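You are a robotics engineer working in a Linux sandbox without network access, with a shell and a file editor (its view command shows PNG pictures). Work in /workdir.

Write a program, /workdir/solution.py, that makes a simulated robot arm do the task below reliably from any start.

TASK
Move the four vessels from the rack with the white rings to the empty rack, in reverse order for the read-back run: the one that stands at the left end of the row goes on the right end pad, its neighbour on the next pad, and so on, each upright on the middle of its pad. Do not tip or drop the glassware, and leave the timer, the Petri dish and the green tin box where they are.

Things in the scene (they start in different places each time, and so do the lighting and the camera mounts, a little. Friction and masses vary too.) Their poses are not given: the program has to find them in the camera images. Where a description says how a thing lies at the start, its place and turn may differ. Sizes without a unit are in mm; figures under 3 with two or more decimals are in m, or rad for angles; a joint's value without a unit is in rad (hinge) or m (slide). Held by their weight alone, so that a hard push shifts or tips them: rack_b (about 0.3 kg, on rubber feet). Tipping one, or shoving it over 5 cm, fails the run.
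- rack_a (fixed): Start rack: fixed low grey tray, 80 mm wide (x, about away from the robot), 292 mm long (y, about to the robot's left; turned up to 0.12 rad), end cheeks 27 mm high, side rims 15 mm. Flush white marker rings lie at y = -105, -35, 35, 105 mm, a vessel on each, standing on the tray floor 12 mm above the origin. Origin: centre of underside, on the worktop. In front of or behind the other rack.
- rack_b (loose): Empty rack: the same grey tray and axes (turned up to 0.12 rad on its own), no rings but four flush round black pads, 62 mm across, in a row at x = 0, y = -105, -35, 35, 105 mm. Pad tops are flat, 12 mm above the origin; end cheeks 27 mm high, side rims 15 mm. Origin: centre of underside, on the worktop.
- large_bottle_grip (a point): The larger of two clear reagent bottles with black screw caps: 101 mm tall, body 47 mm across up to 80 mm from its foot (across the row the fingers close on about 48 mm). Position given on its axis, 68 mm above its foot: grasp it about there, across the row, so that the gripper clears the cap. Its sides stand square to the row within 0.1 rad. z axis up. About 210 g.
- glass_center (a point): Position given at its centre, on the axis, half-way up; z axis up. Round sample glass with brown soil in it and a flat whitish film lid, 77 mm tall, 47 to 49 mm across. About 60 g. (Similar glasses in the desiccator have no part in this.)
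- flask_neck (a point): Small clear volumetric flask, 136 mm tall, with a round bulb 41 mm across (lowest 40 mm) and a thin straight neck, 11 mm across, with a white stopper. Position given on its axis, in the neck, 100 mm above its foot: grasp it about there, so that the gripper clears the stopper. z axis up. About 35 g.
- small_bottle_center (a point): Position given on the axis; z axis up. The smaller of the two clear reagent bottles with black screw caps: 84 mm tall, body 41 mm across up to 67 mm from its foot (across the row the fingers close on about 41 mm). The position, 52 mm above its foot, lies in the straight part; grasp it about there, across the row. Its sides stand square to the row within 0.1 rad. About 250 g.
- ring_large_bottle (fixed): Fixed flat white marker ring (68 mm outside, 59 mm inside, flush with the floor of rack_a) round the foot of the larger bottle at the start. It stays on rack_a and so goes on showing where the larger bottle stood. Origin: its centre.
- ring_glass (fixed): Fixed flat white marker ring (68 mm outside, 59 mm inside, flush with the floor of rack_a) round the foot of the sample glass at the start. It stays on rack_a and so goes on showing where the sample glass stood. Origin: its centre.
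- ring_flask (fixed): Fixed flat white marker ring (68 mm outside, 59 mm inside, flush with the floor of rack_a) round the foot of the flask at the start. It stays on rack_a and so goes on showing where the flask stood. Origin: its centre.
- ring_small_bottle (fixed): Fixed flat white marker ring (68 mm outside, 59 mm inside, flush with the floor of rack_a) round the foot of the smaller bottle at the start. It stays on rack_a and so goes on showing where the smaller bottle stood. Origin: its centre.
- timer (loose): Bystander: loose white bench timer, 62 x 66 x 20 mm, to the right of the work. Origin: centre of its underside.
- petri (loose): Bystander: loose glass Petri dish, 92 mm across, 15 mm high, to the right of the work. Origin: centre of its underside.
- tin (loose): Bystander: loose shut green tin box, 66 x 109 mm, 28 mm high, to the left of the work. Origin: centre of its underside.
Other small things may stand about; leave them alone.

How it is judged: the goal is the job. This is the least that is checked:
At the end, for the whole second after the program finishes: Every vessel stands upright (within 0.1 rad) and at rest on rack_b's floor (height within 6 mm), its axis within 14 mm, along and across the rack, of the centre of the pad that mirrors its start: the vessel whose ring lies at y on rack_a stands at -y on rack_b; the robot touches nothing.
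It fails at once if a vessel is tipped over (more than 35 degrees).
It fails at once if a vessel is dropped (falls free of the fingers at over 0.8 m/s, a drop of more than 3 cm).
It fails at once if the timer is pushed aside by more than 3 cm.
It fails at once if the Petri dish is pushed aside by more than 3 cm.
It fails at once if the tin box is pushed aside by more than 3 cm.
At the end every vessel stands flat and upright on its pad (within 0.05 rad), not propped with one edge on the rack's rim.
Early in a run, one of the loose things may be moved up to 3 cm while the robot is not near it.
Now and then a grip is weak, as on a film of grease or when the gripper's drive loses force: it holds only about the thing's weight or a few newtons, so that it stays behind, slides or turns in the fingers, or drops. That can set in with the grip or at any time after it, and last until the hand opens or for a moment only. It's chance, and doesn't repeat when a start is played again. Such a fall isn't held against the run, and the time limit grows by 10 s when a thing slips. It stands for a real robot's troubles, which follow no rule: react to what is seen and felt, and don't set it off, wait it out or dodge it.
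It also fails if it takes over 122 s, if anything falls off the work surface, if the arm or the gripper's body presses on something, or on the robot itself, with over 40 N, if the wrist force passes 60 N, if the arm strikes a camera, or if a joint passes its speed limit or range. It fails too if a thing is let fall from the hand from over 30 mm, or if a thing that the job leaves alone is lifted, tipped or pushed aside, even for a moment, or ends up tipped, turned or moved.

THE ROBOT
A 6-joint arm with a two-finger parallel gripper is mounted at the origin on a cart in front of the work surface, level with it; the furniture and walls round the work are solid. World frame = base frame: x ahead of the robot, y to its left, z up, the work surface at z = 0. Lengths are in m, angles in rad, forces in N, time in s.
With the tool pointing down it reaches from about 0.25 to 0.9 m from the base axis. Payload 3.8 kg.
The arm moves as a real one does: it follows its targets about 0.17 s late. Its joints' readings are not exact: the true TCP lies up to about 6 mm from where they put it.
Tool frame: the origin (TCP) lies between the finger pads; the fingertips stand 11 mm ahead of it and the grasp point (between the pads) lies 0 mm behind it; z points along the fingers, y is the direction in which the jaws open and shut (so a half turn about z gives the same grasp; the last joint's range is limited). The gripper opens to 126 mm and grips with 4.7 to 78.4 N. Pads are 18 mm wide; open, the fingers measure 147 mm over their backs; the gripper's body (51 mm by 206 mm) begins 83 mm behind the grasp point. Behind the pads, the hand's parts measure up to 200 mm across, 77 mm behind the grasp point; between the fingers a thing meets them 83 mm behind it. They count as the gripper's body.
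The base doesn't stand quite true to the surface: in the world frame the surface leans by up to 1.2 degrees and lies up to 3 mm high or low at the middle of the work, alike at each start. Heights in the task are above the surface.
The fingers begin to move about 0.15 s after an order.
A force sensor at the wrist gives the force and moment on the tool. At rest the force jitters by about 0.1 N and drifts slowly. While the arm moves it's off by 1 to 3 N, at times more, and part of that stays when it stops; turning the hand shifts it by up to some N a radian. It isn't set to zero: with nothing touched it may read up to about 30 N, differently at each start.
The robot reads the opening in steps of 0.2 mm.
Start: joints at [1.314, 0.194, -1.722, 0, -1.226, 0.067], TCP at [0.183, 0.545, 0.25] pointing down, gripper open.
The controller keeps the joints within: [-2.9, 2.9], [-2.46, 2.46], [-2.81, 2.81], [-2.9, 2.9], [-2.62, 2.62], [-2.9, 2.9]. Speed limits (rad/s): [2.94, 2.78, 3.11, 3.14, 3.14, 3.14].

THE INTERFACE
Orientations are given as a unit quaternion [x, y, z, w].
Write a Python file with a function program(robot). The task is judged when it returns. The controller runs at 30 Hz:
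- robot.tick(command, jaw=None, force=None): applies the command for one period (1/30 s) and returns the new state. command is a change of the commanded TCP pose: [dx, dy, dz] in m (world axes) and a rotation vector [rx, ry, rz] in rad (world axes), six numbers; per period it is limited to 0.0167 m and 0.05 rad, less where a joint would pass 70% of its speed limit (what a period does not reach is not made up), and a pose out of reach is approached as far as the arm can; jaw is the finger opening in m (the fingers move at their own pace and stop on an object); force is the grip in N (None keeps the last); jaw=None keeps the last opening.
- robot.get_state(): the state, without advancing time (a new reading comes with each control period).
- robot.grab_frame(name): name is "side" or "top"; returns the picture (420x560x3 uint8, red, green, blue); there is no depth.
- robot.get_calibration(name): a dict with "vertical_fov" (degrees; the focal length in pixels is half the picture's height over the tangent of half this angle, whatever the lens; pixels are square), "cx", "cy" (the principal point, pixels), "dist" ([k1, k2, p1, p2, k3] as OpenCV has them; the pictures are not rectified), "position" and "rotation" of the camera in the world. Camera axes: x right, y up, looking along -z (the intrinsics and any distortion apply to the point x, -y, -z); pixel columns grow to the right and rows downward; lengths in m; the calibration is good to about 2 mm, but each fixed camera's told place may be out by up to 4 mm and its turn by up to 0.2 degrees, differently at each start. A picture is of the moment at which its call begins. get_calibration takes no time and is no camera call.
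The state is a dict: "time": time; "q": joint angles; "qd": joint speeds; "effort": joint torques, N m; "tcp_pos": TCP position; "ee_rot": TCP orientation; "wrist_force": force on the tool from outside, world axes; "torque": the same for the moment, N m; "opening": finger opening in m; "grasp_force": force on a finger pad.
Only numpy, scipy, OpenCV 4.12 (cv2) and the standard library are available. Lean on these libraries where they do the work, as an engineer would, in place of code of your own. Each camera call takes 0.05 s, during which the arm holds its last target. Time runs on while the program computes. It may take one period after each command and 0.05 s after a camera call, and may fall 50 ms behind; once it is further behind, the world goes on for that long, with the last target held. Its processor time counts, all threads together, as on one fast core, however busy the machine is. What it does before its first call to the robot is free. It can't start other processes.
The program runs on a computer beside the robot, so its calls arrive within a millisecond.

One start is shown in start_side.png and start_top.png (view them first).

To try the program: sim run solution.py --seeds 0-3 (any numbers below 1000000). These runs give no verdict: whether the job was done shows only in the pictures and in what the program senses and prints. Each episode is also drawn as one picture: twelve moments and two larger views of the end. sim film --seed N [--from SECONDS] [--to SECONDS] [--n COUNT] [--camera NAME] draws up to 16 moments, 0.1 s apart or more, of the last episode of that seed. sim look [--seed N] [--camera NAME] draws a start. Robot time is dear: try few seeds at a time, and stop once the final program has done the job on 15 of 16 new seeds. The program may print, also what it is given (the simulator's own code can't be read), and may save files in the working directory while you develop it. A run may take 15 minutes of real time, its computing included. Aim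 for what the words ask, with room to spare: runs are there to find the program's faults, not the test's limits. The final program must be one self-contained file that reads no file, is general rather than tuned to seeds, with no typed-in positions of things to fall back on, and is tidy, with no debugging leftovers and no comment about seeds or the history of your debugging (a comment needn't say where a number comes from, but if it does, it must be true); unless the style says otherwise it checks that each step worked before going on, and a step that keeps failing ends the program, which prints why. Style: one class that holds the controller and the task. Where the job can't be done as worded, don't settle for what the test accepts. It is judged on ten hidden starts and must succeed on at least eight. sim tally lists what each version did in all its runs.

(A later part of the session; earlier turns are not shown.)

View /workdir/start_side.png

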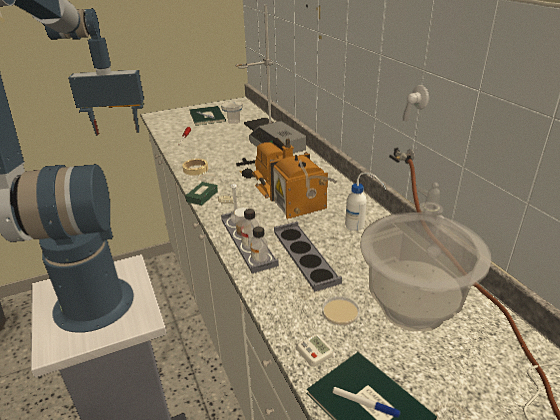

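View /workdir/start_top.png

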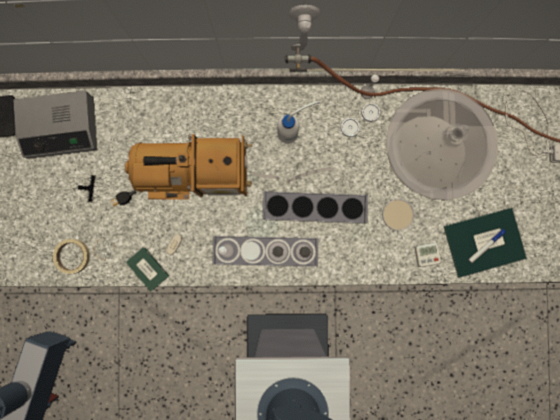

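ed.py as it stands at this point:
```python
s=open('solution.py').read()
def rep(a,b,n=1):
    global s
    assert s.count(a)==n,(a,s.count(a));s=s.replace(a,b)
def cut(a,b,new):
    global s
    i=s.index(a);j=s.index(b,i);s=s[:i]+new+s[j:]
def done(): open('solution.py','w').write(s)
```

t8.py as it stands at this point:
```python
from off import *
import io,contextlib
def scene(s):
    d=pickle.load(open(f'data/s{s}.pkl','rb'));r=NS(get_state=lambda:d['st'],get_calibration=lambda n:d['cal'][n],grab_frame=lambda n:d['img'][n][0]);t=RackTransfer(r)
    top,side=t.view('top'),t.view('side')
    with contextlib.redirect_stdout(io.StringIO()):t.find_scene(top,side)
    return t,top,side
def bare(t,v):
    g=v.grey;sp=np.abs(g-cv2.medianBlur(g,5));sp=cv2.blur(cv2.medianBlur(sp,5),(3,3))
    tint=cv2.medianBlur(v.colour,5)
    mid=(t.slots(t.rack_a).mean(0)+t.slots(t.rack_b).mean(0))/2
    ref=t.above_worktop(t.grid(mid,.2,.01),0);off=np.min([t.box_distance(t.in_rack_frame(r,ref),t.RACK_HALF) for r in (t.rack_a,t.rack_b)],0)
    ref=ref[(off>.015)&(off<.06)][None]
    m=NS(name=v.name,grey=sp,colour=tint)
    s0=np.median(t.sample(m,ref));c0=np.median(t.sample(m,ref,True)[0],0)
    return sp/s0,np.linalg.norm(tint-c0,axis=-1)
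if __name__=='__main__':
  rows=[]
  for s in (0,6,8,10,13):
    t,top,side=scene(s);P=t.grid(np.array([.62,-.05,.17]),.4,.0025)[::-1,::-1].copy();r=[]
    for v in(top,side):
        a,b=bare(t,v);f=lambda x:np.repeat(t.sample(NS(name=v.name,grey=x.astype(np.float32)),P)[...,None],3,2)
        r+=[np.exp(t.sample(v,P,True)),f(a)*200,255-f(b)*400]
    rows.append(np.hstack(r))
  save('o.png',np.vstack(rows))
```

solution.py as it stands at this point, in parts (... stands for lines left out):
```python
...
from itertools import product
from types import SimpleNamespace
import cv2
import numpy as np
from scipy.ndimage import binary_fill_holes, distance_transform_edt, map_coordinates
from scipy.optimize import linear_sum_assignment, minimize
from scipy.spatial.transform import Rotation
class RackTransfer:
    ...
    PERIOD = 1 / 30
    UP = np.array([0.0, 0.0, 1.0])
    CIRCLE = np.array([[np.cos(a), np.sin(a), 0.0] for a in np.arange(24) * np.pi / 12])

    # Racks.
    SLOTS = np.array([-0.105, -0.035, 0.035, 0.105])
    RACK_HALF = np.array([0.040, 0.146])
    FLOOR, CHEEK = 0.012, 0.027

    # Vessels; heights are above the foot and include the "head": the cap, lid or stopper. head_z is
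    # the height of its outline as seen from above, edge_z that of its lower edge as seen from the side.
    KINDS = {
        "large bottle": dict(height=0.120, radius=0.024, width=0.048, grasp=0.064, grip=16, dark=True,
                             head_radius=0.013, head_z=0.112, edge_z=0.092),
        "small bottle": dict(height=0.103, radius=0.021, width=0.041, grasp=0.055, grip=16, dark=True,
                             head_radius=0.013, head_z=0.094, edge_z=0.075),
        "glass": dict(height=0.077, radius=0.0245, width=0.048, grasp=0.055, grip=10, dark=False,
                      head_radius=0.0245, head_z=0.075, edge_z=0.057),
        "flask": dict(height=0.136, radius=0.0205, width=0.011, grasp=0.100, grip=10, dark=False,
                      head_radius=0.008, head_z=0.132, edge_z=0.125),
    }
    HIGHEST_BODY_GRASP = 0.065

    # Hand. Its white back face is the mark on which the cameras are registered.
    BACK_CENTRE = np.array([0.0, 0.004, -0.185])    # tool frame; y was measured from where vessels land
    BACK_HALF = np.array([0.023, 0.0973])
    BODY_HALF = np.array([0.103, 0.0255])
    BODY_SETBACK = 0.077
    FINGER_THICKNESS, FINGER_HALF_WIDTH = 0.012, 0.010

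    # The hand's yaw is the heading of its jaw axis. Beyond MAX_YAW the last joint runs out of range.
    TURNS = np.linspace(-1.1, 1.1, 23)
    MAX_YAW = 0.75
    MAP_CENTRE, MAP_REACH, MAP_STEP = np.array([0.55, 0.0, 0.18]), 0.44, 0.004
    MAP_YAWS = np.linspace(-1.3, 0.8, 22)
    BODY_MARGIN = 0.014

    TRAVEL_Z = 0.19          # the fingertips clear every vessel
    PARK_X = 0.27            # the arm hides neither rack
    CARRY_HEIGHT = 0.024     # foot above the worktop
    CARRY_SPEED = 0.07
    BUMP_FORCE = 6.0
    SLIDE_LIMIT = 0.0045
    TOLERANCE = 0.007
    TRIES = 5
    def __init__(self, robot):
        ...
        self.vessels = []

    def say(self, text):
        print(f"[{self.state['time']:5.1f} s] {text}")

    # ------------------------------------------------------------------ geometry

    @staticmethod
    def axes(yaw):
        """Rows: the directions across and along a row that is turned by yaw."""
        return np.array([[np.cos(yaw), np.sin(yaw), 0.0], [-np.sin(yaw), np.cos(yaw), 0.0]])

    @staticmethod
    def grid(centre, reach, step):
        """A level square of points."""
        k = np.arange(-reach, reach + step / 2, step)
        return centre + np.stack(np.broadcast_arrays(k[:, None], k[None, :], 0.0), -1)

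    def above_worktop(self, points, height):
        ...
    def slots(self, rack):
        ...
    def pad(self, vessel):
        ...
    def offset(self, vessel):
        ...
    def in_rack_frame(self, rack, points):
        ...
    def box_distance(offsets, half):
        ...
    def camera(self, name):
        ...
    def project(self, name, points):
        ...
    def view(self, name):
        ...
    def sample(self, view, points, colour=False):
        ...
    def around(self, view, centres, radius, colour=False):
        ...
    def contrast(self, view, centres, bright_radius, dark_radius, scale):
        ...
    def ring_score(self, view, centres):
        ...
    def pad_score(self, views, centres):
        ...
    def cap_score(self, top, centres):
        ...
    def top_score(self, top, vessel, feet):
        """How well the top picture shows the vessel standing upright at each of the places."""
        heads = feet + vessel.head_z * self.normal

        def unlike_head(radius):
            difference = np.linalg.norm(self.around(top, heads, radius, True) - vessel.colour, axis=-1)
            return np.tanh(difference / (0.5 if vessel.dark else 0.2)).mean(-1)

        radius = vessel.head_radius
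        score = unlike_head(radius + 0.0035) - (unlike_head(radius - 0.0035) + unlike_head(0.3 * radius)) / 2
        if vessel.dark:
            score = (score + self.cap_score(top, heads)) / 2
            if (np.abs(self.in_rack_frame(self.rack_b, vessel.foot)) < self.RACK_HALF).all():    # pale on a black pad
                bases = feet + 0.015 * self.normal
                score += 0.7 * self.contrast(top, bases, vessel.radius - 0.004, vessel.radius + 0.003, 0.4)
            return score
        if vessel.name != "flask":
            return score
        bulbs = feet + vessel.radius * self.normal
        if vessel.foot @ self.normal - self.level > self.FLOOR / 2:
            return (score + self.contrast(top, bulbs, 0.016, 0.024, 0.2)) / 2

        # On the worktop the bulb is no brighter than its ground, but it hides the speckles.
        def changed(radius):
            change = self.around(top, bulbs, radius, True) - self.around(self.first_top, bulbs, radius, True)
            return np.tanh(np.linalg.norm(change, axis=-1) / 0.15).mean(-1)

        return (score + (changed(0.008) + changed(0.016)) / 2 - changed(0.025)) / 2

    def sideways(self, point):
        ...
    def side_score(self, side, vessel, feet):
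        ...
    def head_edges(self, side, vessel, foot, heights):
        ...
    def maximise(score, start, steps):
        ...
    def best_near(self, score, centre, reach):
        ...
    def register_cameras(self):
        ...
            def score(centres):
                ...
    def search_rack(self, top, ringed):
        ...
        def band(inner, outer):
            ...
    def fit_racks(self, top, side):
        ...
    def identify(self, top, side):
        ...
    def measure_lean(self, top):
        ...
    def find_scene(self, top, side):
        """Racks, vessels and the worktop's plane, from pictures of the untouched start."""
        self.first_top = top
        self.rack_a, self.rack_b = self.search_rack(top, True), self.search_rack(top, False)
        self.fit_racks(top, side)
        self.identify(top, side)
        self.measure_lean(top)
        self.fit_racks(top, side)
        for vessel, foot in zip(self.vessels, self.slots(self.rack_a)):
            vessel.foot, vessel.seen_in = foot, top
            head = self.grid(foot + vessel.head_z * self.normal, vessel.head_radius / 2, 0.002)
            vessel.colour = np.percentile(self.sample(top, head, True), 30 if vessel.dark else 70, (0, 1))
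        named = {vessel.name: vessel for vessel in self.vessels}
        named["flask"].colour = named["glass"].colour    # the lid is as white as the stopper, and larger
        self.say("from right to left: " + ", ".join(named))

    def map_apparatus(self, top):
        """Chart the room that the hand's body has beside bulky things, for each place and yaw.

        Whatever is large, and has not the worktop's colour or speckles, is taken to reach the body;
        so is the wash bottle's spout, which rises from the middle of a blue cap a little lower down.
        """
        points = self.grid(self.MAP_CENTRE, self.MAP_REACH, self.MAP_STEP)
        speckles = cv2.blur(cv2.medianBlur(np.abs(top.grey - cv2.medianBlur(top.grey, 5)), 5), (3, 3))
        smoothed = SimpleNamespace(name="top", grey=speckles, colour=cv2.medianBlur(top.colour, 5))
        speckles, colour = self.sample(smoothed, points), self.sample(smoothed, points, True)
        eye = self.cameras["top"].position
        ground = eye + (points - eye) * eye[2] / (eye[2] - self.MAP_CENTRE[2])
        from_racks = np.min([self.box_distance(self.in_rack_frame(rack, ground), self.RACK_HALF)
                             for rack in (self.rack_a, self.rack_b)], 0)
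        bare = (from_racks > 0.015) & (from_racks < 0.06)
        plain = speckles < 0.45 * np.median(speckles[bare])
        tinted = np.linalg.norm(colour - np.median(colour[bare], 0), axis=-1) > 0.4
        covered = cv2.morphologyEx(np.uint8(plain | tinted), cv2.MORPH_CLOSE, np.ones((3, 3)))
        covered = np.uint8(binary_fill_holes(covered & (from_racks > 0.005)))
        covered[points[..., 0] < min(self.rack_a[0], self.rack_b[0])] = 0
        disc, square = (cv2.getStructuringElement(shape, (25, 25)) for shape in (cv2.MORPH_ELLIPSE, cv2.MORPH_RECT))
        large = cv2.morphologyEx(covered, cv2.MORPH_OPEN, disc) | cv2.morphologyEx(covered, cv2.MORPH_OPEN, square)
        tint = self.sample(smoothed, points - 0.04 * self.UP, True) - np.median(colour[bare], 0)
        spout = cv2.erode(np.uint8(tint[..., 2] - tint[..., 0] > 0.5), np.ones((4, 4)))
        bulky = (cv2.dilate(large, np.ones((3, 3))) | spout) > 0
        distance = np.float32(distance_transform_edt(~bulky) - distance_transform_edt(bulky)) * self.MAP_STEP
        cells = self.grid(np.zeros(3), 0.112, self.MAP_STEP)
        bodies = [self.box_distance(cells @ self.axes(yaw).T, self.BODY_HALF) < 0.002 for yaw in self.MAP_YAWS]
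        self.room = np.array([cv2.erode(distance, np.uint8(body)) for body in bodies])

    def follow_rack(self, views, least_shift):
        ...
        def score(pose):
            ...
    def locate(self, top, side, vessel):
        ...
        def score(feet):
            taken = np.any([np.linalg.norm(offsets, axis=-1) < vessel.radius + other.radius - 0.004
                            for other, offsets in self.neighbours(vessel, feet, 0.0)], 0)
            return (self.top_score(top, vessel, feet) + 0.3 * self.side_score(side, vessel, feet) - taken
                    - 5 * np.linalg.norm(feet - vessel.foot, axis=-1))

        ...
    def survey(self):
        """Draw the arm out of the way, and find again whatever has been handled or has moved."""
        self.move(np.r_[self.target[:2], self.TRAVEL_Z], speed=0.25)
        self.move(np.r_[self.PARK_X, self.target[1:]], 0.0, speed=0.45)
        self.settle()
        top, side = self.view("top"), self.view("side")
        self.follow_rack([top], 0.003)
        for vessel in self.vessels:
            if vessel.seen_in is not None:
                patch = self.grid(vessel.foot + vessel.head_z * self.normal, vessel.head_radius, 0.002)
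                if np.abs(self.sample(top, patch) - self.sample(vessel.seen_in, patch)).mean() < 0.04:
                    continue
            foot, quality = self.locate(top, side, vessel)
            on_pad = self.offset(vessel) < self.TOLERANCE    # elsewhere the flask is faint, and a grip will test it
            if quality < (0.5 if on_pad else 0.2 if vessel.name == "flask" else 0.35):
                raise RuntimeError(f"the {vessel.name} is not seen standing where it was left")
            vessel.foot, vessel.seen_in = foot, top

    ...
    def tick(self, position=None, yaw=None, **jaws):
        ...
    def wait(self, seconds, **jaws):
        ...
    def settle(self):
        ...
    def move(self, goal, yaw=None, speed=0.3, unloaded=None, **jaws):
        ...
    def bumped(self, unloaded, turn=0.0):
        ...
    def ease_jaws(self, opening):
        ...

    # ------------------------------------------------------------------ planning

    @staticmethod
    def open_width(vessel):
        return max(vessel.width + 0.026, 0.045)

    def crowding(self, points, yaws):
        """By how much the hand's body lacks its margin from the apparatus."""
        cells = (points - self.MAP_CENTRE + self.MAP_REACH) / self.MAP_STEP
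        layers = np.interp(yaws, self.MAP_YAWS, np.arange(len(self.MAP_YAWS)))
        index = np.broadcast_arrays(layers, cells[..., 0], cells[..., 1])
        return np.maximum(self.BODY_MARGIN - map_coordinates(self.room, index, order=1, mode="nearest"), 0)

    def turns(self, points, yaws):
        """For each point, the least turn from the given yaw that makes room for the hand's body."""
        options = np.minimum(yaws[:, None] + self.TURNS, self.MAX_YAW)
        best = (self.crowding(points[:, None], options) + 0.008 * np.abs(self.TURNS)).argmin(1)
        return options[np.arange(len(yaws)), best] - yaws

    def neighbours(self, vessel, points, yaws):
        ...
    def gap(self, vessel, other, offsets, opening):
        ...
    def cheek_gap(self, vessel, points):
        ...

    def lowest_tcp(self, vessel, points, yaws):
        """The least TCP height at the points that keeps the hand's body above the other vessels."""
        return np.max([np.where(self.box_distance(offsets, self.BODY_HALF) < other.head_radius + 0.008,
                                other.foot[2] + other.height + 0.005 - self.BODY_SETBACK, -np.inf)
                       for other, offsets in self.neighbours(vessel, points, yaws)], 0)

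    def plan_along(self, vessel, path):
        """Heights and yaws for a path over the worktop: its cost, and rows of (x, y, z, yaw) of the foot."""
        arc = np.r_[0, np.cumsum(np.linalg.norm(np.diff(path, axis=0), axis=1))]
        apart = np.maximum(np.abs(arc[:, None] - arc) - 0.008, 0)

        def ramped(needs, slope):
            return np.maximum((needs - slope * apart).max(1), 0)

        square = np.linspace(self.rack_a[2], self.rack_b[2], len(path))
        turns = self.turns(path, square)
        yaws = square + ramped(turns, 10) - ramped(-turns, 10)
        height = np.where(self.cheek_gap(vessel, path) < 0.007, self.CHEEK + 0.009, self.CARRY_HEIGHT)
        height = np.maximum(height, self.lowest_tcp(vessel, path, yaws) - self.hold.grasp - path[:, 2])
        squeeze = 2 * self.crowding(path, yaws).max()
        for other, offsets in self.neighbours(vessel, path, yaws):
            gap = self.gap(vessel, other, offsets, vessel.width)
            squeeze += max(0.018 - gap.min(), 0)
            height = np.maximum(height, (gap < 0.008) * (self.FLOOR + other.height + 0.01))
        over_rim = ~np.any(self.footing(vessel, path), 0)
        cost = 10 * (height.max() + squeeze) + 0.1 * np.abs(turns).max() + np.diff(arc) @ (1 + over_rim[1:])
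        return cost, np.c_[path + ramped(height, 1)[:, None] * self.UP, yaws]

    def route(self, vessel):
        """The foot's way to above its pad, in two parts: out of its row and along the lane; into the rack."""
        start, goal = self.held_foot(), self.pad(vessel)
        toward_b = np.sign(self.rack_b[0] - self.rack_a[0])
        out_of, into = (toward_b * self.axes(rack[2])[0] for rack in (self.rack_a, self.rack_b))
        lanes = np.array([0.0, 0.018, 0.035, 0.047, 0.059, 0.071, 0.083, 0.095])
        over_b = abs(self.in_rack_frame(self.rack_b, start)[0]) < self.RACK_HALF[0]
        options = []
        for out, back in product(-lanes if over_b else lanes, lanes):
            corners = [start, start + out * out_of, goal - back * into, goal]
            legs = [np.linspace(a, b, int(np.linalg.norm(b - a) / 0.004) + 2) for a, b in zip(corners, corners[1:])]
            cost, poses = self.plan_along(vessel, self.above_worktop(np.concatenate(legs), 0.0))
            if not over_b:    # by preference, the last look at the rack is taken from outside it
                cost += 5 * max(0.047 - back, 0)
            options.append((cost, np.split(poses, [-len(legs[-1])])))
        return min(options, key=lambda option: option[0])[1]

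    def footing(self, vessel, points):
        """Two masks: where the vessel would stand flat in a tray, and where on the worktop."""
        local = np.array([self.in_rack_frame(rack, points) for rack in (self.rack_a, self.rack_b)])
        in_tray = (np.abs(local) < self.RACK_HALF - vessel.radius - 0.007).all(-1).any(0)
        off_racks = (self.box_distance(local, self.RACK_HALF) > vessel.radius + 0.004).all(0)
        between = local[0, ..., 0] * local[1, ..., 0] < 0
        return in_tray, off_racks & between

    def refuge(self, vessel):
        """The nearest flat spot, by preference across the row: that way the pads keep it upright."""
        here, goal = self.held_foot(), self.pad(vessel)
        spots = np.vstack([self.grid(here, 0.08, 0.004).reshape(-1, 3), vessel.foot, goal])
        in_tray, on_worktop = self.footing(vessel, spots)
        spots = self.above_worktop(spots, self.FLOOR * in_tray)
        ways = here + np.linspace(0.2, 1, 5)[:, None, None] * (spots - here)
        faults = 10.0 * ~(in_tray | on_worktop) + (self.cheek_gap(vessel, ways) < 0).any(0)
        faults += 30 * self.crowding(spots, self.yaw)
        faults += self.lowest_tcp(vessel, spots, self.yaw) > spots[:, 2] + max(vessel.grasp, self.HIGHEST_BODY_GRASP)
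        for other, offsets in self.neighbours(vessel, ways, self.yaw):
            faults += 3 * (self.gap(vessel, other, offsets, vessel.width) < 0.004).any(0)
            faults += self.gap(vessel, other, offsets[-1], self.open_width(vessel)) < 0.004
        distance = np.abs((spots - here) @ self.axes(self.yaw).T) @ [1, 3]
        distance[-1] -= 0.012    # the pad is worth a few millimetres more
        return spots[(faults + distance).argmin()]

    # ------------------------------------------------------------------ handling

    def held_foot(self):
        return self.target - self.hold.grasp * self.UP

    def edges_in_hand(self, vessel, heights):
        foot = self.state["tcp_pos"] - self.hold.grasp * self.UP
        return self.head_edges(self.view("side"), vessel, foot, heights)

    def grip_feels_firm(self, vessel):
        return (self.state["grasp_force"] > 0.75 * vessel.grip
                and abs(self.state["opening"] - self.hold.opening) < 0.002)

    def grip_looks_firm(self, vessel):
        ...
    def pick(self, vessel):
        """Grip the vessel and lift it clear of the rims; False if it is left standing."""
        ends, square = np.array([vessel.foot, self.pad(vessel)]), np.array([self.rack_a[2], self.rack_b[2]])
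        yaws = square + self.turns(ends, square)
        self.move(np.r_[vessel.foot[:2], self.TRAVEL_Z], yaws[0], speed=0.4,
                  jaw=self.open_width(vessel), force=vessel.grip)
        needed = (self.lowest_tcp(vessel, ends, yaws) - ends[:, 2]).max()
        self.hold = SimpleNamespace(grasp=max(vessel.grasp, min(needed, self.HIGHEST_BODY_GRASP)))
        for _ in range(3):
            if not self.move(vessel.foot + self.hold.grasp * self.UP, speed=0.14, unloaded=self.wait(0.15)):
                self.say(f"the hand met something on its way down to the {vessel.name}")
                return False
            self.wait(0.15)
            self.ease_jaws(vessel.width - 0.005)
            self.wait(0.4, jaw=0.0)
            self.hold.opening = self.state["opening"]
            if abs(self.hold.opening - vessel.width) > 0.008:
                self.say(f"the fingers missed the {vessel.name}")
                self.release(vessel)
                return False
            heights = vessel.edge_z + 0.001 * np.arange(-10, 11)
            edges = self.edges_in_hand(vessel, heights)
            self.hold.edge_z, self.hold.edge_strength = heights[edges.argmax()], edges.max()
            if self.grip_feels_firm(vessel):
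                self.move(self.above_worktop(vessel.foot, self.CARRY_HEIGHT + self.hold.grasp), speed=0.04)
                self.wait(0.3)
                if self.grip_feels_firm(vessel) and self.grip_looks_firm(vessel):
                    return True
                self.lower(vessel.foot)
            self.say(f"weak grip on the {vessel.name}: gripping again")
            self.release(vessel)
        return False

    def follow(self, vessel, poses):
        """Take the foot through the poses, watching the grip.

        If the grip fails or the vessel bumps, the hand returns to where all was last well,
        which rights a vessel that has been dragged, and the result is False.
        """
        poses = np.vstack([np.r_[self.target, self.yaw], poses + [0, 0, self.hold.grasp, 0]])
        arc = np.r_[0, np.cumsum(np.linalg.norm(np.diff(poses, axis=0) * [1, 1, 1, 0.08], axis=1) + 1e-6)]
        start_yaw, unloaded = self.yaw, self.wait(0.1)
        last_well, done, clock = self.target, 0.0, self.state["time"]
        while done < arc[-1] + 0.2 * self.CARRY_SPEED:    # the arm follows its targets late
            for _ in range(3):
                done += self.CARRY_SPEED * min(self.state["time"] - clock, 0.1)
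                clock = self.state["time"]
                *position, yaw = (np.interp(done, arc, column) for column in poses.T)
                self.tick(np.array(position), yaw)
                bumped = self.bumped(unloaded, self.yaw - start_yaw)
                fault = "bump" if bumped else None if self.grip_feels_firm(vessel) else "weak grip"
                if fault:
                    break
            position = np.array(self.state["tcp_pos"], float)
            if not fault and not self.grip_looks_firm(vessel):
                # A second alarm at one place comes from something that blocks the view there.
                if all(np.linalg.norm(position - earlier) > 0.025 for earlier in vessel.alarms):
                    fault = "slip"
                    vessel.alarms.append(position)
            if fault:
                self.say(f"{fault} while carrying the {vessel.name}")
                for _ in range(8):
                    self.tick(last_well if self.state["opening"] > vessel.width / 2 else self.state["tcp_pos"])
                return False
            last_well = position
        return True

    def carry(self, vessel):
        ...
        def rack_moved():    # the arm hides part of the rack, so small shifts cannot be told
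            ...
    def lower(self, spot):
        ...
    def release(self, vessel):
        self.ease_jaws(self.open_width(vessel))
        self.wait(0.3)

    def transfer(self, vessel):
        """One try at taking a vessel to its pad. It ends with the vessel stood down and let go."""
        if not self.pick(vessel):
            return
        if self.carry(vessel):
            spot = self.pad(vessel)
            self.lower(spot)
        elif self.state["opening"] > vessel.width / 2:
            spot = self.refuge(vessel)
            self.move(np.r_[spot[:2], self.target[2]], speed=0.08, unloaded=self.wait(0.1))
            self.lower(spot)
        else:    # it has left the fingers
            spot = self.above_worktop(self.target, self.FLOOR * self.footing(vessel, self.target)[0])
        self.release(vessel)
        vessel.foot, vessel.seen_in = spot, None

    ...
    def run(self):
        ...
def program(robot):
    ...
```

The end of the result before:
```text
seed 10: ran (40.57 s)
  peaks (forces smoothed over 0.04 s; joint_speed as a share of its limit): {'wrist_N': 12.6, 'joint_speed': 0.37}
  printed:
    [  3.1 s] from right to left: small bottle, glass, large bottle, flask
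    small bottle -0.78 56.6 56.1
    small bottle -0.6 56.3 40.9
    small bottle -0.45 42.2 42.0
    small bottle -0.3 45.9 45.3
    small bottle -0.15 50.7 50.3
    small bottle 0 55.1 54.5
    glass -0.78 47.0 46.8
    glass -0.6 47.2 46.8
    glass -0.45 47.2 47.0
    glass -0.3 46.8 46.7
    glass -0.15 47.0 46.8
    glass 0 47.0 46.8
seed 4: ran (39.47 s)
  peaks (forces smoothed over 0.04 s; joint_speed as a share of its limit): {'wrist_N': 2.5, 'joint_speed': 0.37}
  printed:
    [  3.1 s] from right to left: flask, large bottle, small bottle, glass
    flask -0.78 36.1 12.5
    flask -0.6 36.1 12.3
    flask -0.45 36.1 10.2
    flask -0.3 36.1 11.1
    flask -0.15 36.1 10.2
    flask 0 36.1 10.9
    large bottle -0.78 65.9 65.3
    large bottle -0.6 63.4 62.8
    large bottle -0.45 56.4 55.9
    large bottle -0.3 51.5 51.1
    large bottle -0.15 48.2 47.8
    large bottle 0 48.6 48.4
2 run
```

```bash
cd /workdir; python3 - <<'E'
from ed import *
rep("grip=16, dark=True,","grip=16, bottle=True,",2);rep("grip=10, dark=False,","grip=10, bottle=False,",2)
import ed;ed.s=ed.s.replace("vessel.dark","vessel.bottle")
rep('''edge_z that of its lower edge as seen from the side.
''','''edge_z that of its lower edge as seen from the side.
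    # The bottles have dark heads and a square section, of which radius is half the side.
''')
rep("TURNS = np.linspace(-1.1, 1.1, 23)","TURNS = np.arange(-18, 9) * np.pi / 32")
rep("MAP_YAWS = np.linspace(-1.3, 0.8, 22)","MAP_YAWS = np.linspace(-1.9, 0.8, 28)")
rep("BODY_MARGIN = 0.014","BODY_MARGIN = 0.013")
rep("vessel.foot, vessel.seen_in = foot, top\n            head","vessel.foot, vessel.yaw, vessel.seen_in = foot, self.rack_a[2], top\n            head")
cut('''        Whatever is large, and has not''','''        cells = self.grid(np.zeros(3), 0.112''','''        Large things that hide the worktop's speckles may overhang, and count as they appear at the
        body's height; large things of another colour rise straight from their feet. The wash
        bottle's spout rises from the middle of a blue cap, a little below the body.
        """
        points = self.grid(self.MAP_CENTRE, self.MAP_REACH, self.MAP_STEP)
        eye = self.cameras["top"].position
        behind = eye + (points - eye) * eye[2] / (eye[2] - self.MAP_CENTRE[2])    # the worktop seen past each point
        speckles = cv2.blur(cv2.medianBlur(np.abs(top.grey - cv2.medianBlur(top.grey, 5)), 5), (3, 3))
        smoothed = SimpleNamespace(name="top", grey=speckles, colour=cv2.medianBlur(top.colour, 5))
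        from_racks = np.min([self.box_distance(self.in_rack_frame(rack, behind), self.RACK_HALF)
                             for rack in (self.rack_a, self.rack_b)], 0)
        bare = points[(from_racks > 0.015) & (from_racks < 0.06)]
        worktop = np.median(self.sample(smoothed, bare, True), 0)

        def tint(height):
            return self.sample(smoothed, self.above_worktop(points, height), True) - worktop

        def large(mask):
            mask = cv2.morphologyEx(np.uint8(mask), cv2.MORPH_CLOSE, np.ones((3, 3)))
            mask = np.uint8(binary_fill_holes(mask & (from_racks > 0.005)))
            mask[points[..., 0] < min(self.rack_a[0], self.rack_b[0])] = 0
            disc, square = (cv2.getStructuringElement(kind, (25, 25)) for kind in (cv2.MORPH_ELLIPSE, cv2.MORPH_RECT))
            return cv2.morphologyEx(mask, cv2.MORPH_OPEN, disc) | cv2.morphologyEx(mask, cv2.MORPH_OPEN, square)

        plain = large(self.sample(smoothed, points) < 0.45 * np.median(self.sample(smoothed, bare)))
        tinted = large(np.linalg.norm([tint(0.0), tint(0.15)], axis=-1).min(0) > 0.4)
        spout = cv2.erode(np.uint8(tint(0.14) @ [-1, 0, 1] > 0.5), np.ones((4, 4)))
        bulky = (cv2.dilate(plain, np.ones((5, 5))) | tinted | spout) > 0
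        distance = np.float32(distance_transform_edt(~bulky) - distance_transform_edt(bulky)) * self.MAP_STEP
''')
rep('''            taken = np.any([np.linalg.norm(offsets, axis=-1) < vessel.radius + other.radius - 0.004
                            for other, offsets in self.neighbours(vessel, feet, 0.0)], 0)''','''            taken = np.any([np.linalg.norm(other.foot - feet, axis=-1) < vessel.radius + other.radius - 0.004
                            for other in self.others(vessel)], 0)''')
cut('''    @staticmethod
    def open_width''','    def crowding','''    def others(self, vessel):
        return [other for other in self.vessels if other is not vessel]

    @staticmethod
    def reach(vessel, angles):
        """How far the vessel extends from its axis, at angles to the normal of one of its sides."""
        return vessel.radius * np.where(vessel.bottle, np.abs(np.cos(angles)) + np.abs(np.sin(angles)), 1)

    @staticmethod
    def out_of_square(angles):
        return (angles + np.pi / 4) % (np.pi / 2) - np.pi / 4

    def open_width(self, vessel, skew):
        """An opening that clears the vessel when the jaws are skew to its sides."""
        return np.maximum(vessel.width * self.reach(vessel, skew) / vessel.radius + 0.024, 0.045)

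''')
cut('    def turns(self','    def plan_along','''    def standing_yaw(self, vessel, point, square):
        """The hand's yaw for gripping or letting go at a point.

        It needs room for the body and the open fingers. A bottle should besides be met, and set
        down, square: at the yaw given, or a quarter turn from it.
        """
        yaws = np.minimum(self.out_of_square(square) + self.TURNS, self.MAX_YAW)
        skews = self.out_of_square(yaws - square)
        cost = 3 * self.crowding(point, yaws) + 0.008 * np.abs(yaws) + vessel.bottle * 0.035 * np.abs(skews)
        for other in self.others(vessel):
            cost += 6 * np.maximum(0.006 - self.gap(vessel, other, point, yaws, skews, self.open_width(vessel, skews)), 0)
        return yaws[cost.argmin()]

    def gap(self, vessel, other, points, yaws, skews, openings):
        """Room between another vessel and this one with the fingers beside it, by separating axes."""
        yaws, skews, openings = (np.asarray(values)[..., None] for values in (yaws, skews, openings))
        angles = np.arange(12) * np.pi / 12
        fingers = (openings / 2 + self.FINGER_THICKNESS) * np.abs(np.cos(angles)) + self.PAD_HALF_WIDTH * np.sin(angles)
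        own = np.maximum(fingers, self.reach(vessel, angles + skews))
        offsets, headings = other.foot - points, yaws + angles
        apart = np.abs(offsets[..., :1] * np.cos(headings) + offsets[..., 1:2] * np.sin(headings))
        return (apart - own - self.reach(other, headings - other.yaw)).max(-1)

    def box_gap(self, vessel, offsets, half, yaws):
        """Room between the vessel, turned by yaws, and a rectangle that lies about square to the rows."""
        if vessel.bottle:
            return self.box_distance(offsets, half + self.reach(vessel, yaws)[..., None])
        return np.maximum(self.box_distance(offsets, half) - vessel.radius, 0)

    def cheek_gap(self, vessel, points, yaws):
        return np.min([self.box_gap(vessel, np.abs(self.in_rack_frame(rack, points)) - [0, self.RACK_HALF[1] - 0.003],
                                    np.array([self.RACK_HALF[0], 0.003]), yaws - rack[2])
                       for rack in (self.rack_a, self.rack_b)], 0)

    def footing(self, vessel, points, yaws):
        """Two masks: where the vessel, turned by yaws, would stand flat in a tray, and where on the worktop."""
        in_tray, off_racks, sides = False, True, 1
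        for rack in (self.rack_a, self.rack_b):
            offsets = self.in_rack_frame(rack, points)
            play = np.maximum(self.RACK_HALF - self.reach(vessel, yaws - rack[2])[..., None] - 0.007, 0.002)
            in_tray = in_tray | (np.abs(offsets) < play).all(-1)
            off_racks = off_racks & (self.box_gap(vessel, offsets, self.RACK_HALF, yaws - rack[2]) > 0.004)
            sides = sides * offsets[..., 0]
        return in_tray, off_racks & (sides < 0)    # only between the racks

    def lowest_tcp(self, vessel, points, yaws):
        """The least TCP height at the points that keeps the hand's body above the other vessels."""
        lowest, cos, sin = -np.inf, np.cos(yaws), np.sin(yaws)
        for other in self.others(vessel):
            dx, dy = other.foot[0] - points[..., 0], other.foot[1] - points[..., 1]
            beside = self.box_distance(np.stack([cos * dx + sin * dy, cos * dy - sin * dx], -1), self.BODY_HALF)
            clear = other.foot[2] + other.height + 0.005 - self.BODY_SETBACK
            lowest = np.where(beside < other.head_radius + 0.008, np.maximum(lowest, clear), lowest)
        return lowest

''')
rep("FINGER_THICKNESS, FINGER_HALF_WIDTH","FINGER_THICKNESS, PAD_HALF_WIDTH")
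cut('    def plan_along','    def route','''    def plan_along(self, vessel, path, last_yaw):
        """Heights and yaws for a path over the worktop: its cost, and rows of (x, y, z, yaw) of the foot."""
        arc = np.r_[0, np.cumsum(np.linalg.norm(np.diff(path, axis=0), axis=1))]
        apart = np.maximum(np.abs(arc[:, None] - arc) - 0.008, 0)

        def ramped(needs, slope):
            return np.maximum((needs - slope * apart).max(1), 0)

        options = self.TURNS[self.TURNS < self.MAX_YAW]
        turns = options[(self.crowding(path[:, None], options) + 0.004 * np.abs(options)).argmin(1)]
        turns[[0, -1]] = self.yaw, last_yaw
        yaws = ramped(turns, 12) - ramped(-turns, 12)
        skew = self.skew(vessel)
        height = np.where(self.cheek_gap(vessel, path, yaws - skew) < 0.006, self.CHEEK + 0.009, self.CARRY_HEIGHT)
        height = np.maximum(height, self.lowest_tcp(vessel, path, yaws) - self.hold.grasp - path[:, 2])
        squeeze = 2 * self.crowding(path, yaws).max()
        for other in self.others(vessel):
            gap = self.gap(vessel, other, path, yaws, skew, self.hold.opening)
            squeeze += max(0.016 - gap.min(), 0)
            height = np.maximum(height, (gap < 0.006) * (self.FLOOR + other.height + 0.01))
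        over_rim = ~np.any(self.footing(vessel, path, yaws - skew), 0)
        cost = 10 * (height.max() + squeeze) + 0.1 * np.abs(yaws).max() + np.diff(arc) @ (1 + over_rim[1:])
        poses = np.c_[path + ramped(height, 1)[:, None] * self.UP, yaws]
        return cost, np.vstack([poses, np.r_[poses[-1, :3], last_yaw]])

''')
rep('''        options = []
        for out, back''','''        last_yaw = self.standing_yaw(vessel, goal, self.rack_b[2] + self.skew(vessel))
        options = []
        for out, back''')
rep("np.concatenate(legs), 0.0))","np.concatenate(legs), 0.0), last_yaw)")
rep("np.split(poses, [-len(legs[-1])])","np.split(poses, [len(legs[0]) + len(legs[1])])")
i=ed.s.index('    def footing(self, vessel, points):');j=ed.s.index('    def refuge');ed.s=ed.s[:i]+ed.s[j:]
cut('        here, goal = self.held_foot(), self.pad(vessel)\n        spots','        distance = np.abs((spots','''        here, skew = self.held_foot(), self.skew(vessel)
        spots = np.vstack([self.grid(here, 0.08, 0.004).reshape(-1, 3), vessel.foot, self.pad(vessel)])
        in_tray, on_worktop = self.footing(vessel, spots, self.yaw - skew)
        spots = self.above_worktop(spots, self.FLOOR * in_tray)[in_tray | on_worktop]
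        ways = here + np.linspace(0.2, 1, 5)[:, None, None] * (spots - here)
        faults = 30 * self.crowding(spots, self.yaw) + (self.cheek_gap(vessel, ways, self.yaw - skew) == 0).any(0)
        faults += self.lowest_tcp(vessel, spots, self.yaw) > spots[:, 2] + max(vessel.grasp, self.HIGHEST_BODY_GRASP)
        for other in self.others(vessel):
            faults += 3 * (self.gap(vessel, other, ways, self.yaw, skew, self.hold.opening) < 0.004).any(0)
            faults += self.gap(vessel, other, spots, self.yaw, skew, self.open_width(vessel, skew)) < 0.004
''')
rep('''    def edges_in_hand(''','''    def skew(self, vessel):
        """The angle from the held vessel's sides to the jaws; nil once the pads have pressed it square."""
        return self.hold.skew if self.state["opening"] > vessel.width + 0.003 else 0.0

    def edges_in_hand(''')
rep('''and abs(self.state["opening"] - self.hold.opening) < 0.002)''','''and self.state["opening"] > min(self.hold.opening, vessel.width - 0.001) - 0.002)''')
cut('        ends, square = np.array(','        for _ in range(3):\n            if not self.move(vessel.foot','''        ends = np.array([vessel.foot, self.pad(vessel)])
        yaws = np.array([self.standing_yaw(vessel, ends[0], vessel.yaw),
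                         self.standing_yaw(vessel, ends[1], self.rack_b[2])])
        needed = (self.lowest_tcp(vessel, ends, yaws) - ends[:, 2]).max()
        self.hold = SimpleNamespace(grasp=max(vessel.grasp, min(needed, self.HIGHEST_BODY_GRASP)),
                                    skew=vessel.bottle * self.out_of_square(yaws[0] - vessel.yaw))
        self.move(np.r_[vessel.foot[:2], self.TRAVEL_Z], yaws[0], speed=0.4,
                  jaw=float(self.open_width(vessel, self.hold.skew)), force=vessel.grip)
''')
rep('''            if abs(self.hold.opening - vessel.width) > 0.008:
''','''            if not vessel.width - 0.009 < self.hold.opening < 1.42 * vessel.width + 0.003:
''')
rep('''        self.ease_jaws(self.open_width(vessel))
''','''        skew = self.skew(vessel)
        vessel.yaw = self.yaw - skew
        self.ease_jaws(self.open_width(vessel, skew))
''')
rep("self.FLOOR * self.footing(vessel, self.target)[0])","self.FLOOR * self.footing(vessel, self.target, self.yaw)[0])")
done()
E
awk 'length>120' solution.py
cat > t9.py <<'E'
from t8 import *
def true_room(p):
    u,v=np.meshgrid(np.linspace(-.103,.103,52),np.linspace(-.0255,.0255,9));out=[]
    for x,y,z,a in p:
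        X=x+u*np.cos(a)-v*np.sin(a);Y=y+u*np.sin(a)+v*np.cos(a)
        out.append(min(np.hypot(X-.716,Y+.379).min()-.140,np.hypot(np.maximum(.598-X,0),np.maximum(.107-Y,0)).min(),np.hypot(X-.787,Y-.007).min()-.003))
    return np.min(out,0)*1000
ims=[]
for s in [*range(16),102,104,107]:
    t,top,side=scene(s);t0=time.time();t.map_apparatus(top);t1=time.time()-t0
    if s in(0,6,10,15):t.rack_b=t.rack_b+[.03,0,0]
    elif s%2 and s<99: t.rack_b=t.rack_b+([.02,.02,0] if t.rack_b[0]<t.rack_a[0] else [0,-.03,0])
    P=t.grid(t.MAP_CENTRE,t.MAP_REACH,.002);im=np.exp(t.sample(top,P,True)).copy()
    r=cv2.resize(t.room[19],im.shape[:2]);im[np.abs(r-.012)<.0015]=(255,0,0);o=''
    for v in t.vessels:
        t.yaw=t.standing_yaw(v,v.foot,v.yaw);sk=v.bottle*t.out_of_square(t.yaw-v.yaw);op=v.width*t.reach(v,sk)/v.radius;t.state=dict(t.state,opening=op)
        t.hold=NS(grasp=v.grasp,skew=sk,opening=op);t.target=v.foot+[0,0,v.grasp+.012];t0=time.time();c=np.vstack(t.route(v));t2=time.time()-t0
        g=min(t.gap(v,x,c[:,:3],c[:,3],t.skew(v),op).min() for x in t.others(v));v.yaw=c[-1,3]-t.skew(v)
        for k in range(0,len(c),7):
            t.target=c[k,:3]+[0,0,v.grasp];y=t.yaw;t.yaw=c[k,3];t.refuge(v);t.yaw=y
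        o+=' | %s %5.2f>%5.2f sk%5.2f h%3.0f g%2.0f r%2.0f'%(v.name[0],t.yaw-t.rack_a[2],c[-1,3]-t.rack_b[2],v.bottle*t.out_of_square(v.yaw-t.rack_b[2]),(c[:,:3]@t.normal-t.level).max()*1000,g*1000,true_room(np.vstack([c,np.r_[v.foot,t.yaw]])).clip(0,99));v.foot=t.pad(v)
        px=((c[:,:2]-P[0,0,:2])/.002)[:,::-1];cv2.polylines(im,[px.astype(np.int32)],False,(0,0,255))
        for k in (0,-1):
            b=c[k,:2]+np.array([[1,1],[1,-1],[-1,-1],[-1,1]])*t.BODY_HALF@t.axes(c[k,3])[:,:2];cv2.polylines(im,[((b-P[0,0,:2])/.002)[:,::-1].astype(np.int32)],True,(0,160,0))
    print('%3d'%s,o,'%.2f %.2f'%(t1,t2));ims.append(im[::-1,::-1][30:350])
ims.append(ims[0]*0)
save('o.png',np.vstack([np.hstack(ims[k:k+4]) for k in range(0,20,4)]))
E
python3 t9.py
```

View /workdir/o.png

```text
            cost += 6 * np.maximum(0.006 - self.gap(vessel, other, point, yaws, skews, self.open_width(vessel, skews)), 0)
  0  | f -0.00> 0.00 sk 0.00 h 24 g25 r28 | g -0.00> 0.00 sk 0.00 h 24 g25 r42 | s -0.00> 0.00 sk 0.00 h 24 g21 r15 | l -0.00> 0.00 sk 0.00 h 24 g15 r 0 0.23 0.17
  1  | g -0.10>-0.00 sk 0.00 h 36 g19 r35 | l  0.00>-0.00 sk 0.00 h 36 g21 r39 | s  0.00>-0.00 sk 0.00 h 36 g17 r26 | f -0.10>-0.00 sk 0.00 h 24 g28 r26 0.14 0.09
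  2  | f  0.10> 0.10 sk 0.00 h 24 g20 r60 | l  0.00>-0.00 sk 0.00 h 24 g18 r81 | s  0.00>-0.00 sk 0.00 h 24 g19 r78 | g  0.10> 0.10 sk 0.00 h 36 g22 r 3 0.13 0.12
  3  | l -0.00>-0.00 sk 0.00 h 24 g15 r32 | s -0.00>-0.00 sk 0.00 h 24 g21 r99 | g -0.00> 0.10 sk 0.00 h 24 g22 r96 | f -0.00> 0.10 sk 0.00 h 24 g24 r42 0.14 0.12
  4  | f -0.10> 0.10 sk 0.00 h 24 g22 r39 | l  0.00>-0.00 sk 0.00 h 24 g20 r87 | s  0.00>-0.00 sk 0.00 h 24 g18 r76 | g -0.10> 0.10 sk 0.00 h 24 g10 r 0 0.14 0.15
  5  | f  0.29> 0.10 sk 0.00 h 24 g28 r 0 | s -0.00> 0.00 sk 0.00 h 24 g19 r24 | g  0.10> 0.10 sk 0.00 h 24 g18 r94 | l -0.00> 0.00 sk 0.00 h 24 g21 r79 0.14 0.11
  6  | l -0.00> 0.10 sk 0.10 h 24 g21 r18 | g -0.00>-0.20 sk-0.00 h 24 g18 r 8 | s -0.00> 0.00 sk 0.00 h 24 g23 r66 | f -0.00> 0.00 sk 0.00 h 24 g27 r29 0.15 0.14
  7  | g  0.10>-0.10 sk-0.00 h 36 g21 r18 | s -0.00> 0.00 sk 0.00 h 36 g21 r30 | l -0.00> 0.00 sk 0.00 h 24 g 8 r65 | f  0.10>-0.10 sk-0.00 h 24 g22 r74 0.14 0.12
  8  | l -0.00> 0.00 sk 0.00 h 24 g15 r97 | g -0.10> 0.00 sk 0.00 h 24 g19 r99 | f -0.10> 0.00 sk 0.00 h 36 g25 r61 | s -0.00> 0.29 sk 0.29 h 36 g23 r24 0.15 0.14
  9  | l -0.00>-0.00 sk 0.00 h 36 g18 r22 | f -0.10>-0.10 sk-0.00 h 24 g20 r98 | s -0.00>-0.00 sk 0.00 h 24 g24 r51 | g -0.10>-0.10 sk-0.00 h 24 g16 r52 0.14 0.13
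 10  | s  0.00>-0.00 sk 0.00 h 24 g24 r22 | g  0.10>-0.10 sk-0.00 h 24 g19 r19 | l  0.00>-0.00 sk 0.00 h 24 g22 r62 | f  0.10>-0.10 sk-0.00 h 24 g23 r51 0.14 0.13
 11  | s  0.00>-0.00 sk 0.00 h 24 g17 r56 | l  0.00>-0.00 sk 0.00 h 24 g21 r82 | f  0.10> 0.10 sk 0.00 h 24 g20 r57 | g  0.00> 0.29 sk 0.00 h 36 g25 r 0 0.14 0.14
 12  | l  0.00> 0.00 sk 0.00 h 36 g19 r 0 | g  0.10> 0.10 sk 0.00 h 24 g19 r 0 | f  0.10> 0.10 sk 0.00 h 24 g25 r16 | s  0.20> 0.20 sk 0.00 h 24 g26 r20 0.15 0.12
 13  | l  0.00>-1.57 sk 0.00 h 36 g20 r 0 | g  0.10>-0.20 sk-0.00 h 24 g20 r 0 | f  0.10> 0.10 sk 0.00 h 24 g21 r 6 | s  0.10> 0.10 sk 0.00 h 24 g26 r13 0.14 0.12
 14  | l  0.00> 0.00 sk 0.00 h 24 g16 r 0 | f -0.10>-0.10 sk-0.00 h 24 g22 r62 | g -0.10>-0.10 sk-0.00 h 24 g22 r79 | s  0.00> 0.00 sk 0.00 h 24 g20 r25 0.20 0.12
 15  | f  0.10>-0.00 sk 0.00 h 24 g19 r15 | l -0.00>-0.10 sk-0.10 h 24 g24 r 4 | s -0.00>-0.00 sk 0.00 h 24 g21 r 0 | g  0.10>-0.00 sk 0.00 h 24 g23 r 0 0.17 0.19
102  | s  0.00> 0.00 sk 0.00 h 24 g17 r40 | g  0.10> 0.00 sk 0.00 h 24 g17 r44 | l -0.10>-0.10 sk 0.00 h 36 g19 r 0 | f -0.88> 0.00 sk 0.00 h 36 g25 r 0 0.17 0.19
104  | g  0.10> 0.20 sk 0.00 h 24 g17 r16 | l -0.00>-0.10 sk-0.10 h 24 g21 r25 | f -0.00>-0.00 sk 0.00 h 24 g23 r 0 | s -1.57>-0.00 sk 0.00 h 24 g24 r37 0.17 0.19
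107  | f -0.10> 0.20 sk 0.00 h 24 g21 r19 | s  0.00> 0.00 sk 0.00 h 24 g24 r29 | g -0.10>-0.10 sk-0.00 h 24 g18 r 0 | l -1.57> 0.00 sk 0.00 h 24 g 9 r 8 0.17 0.20
```

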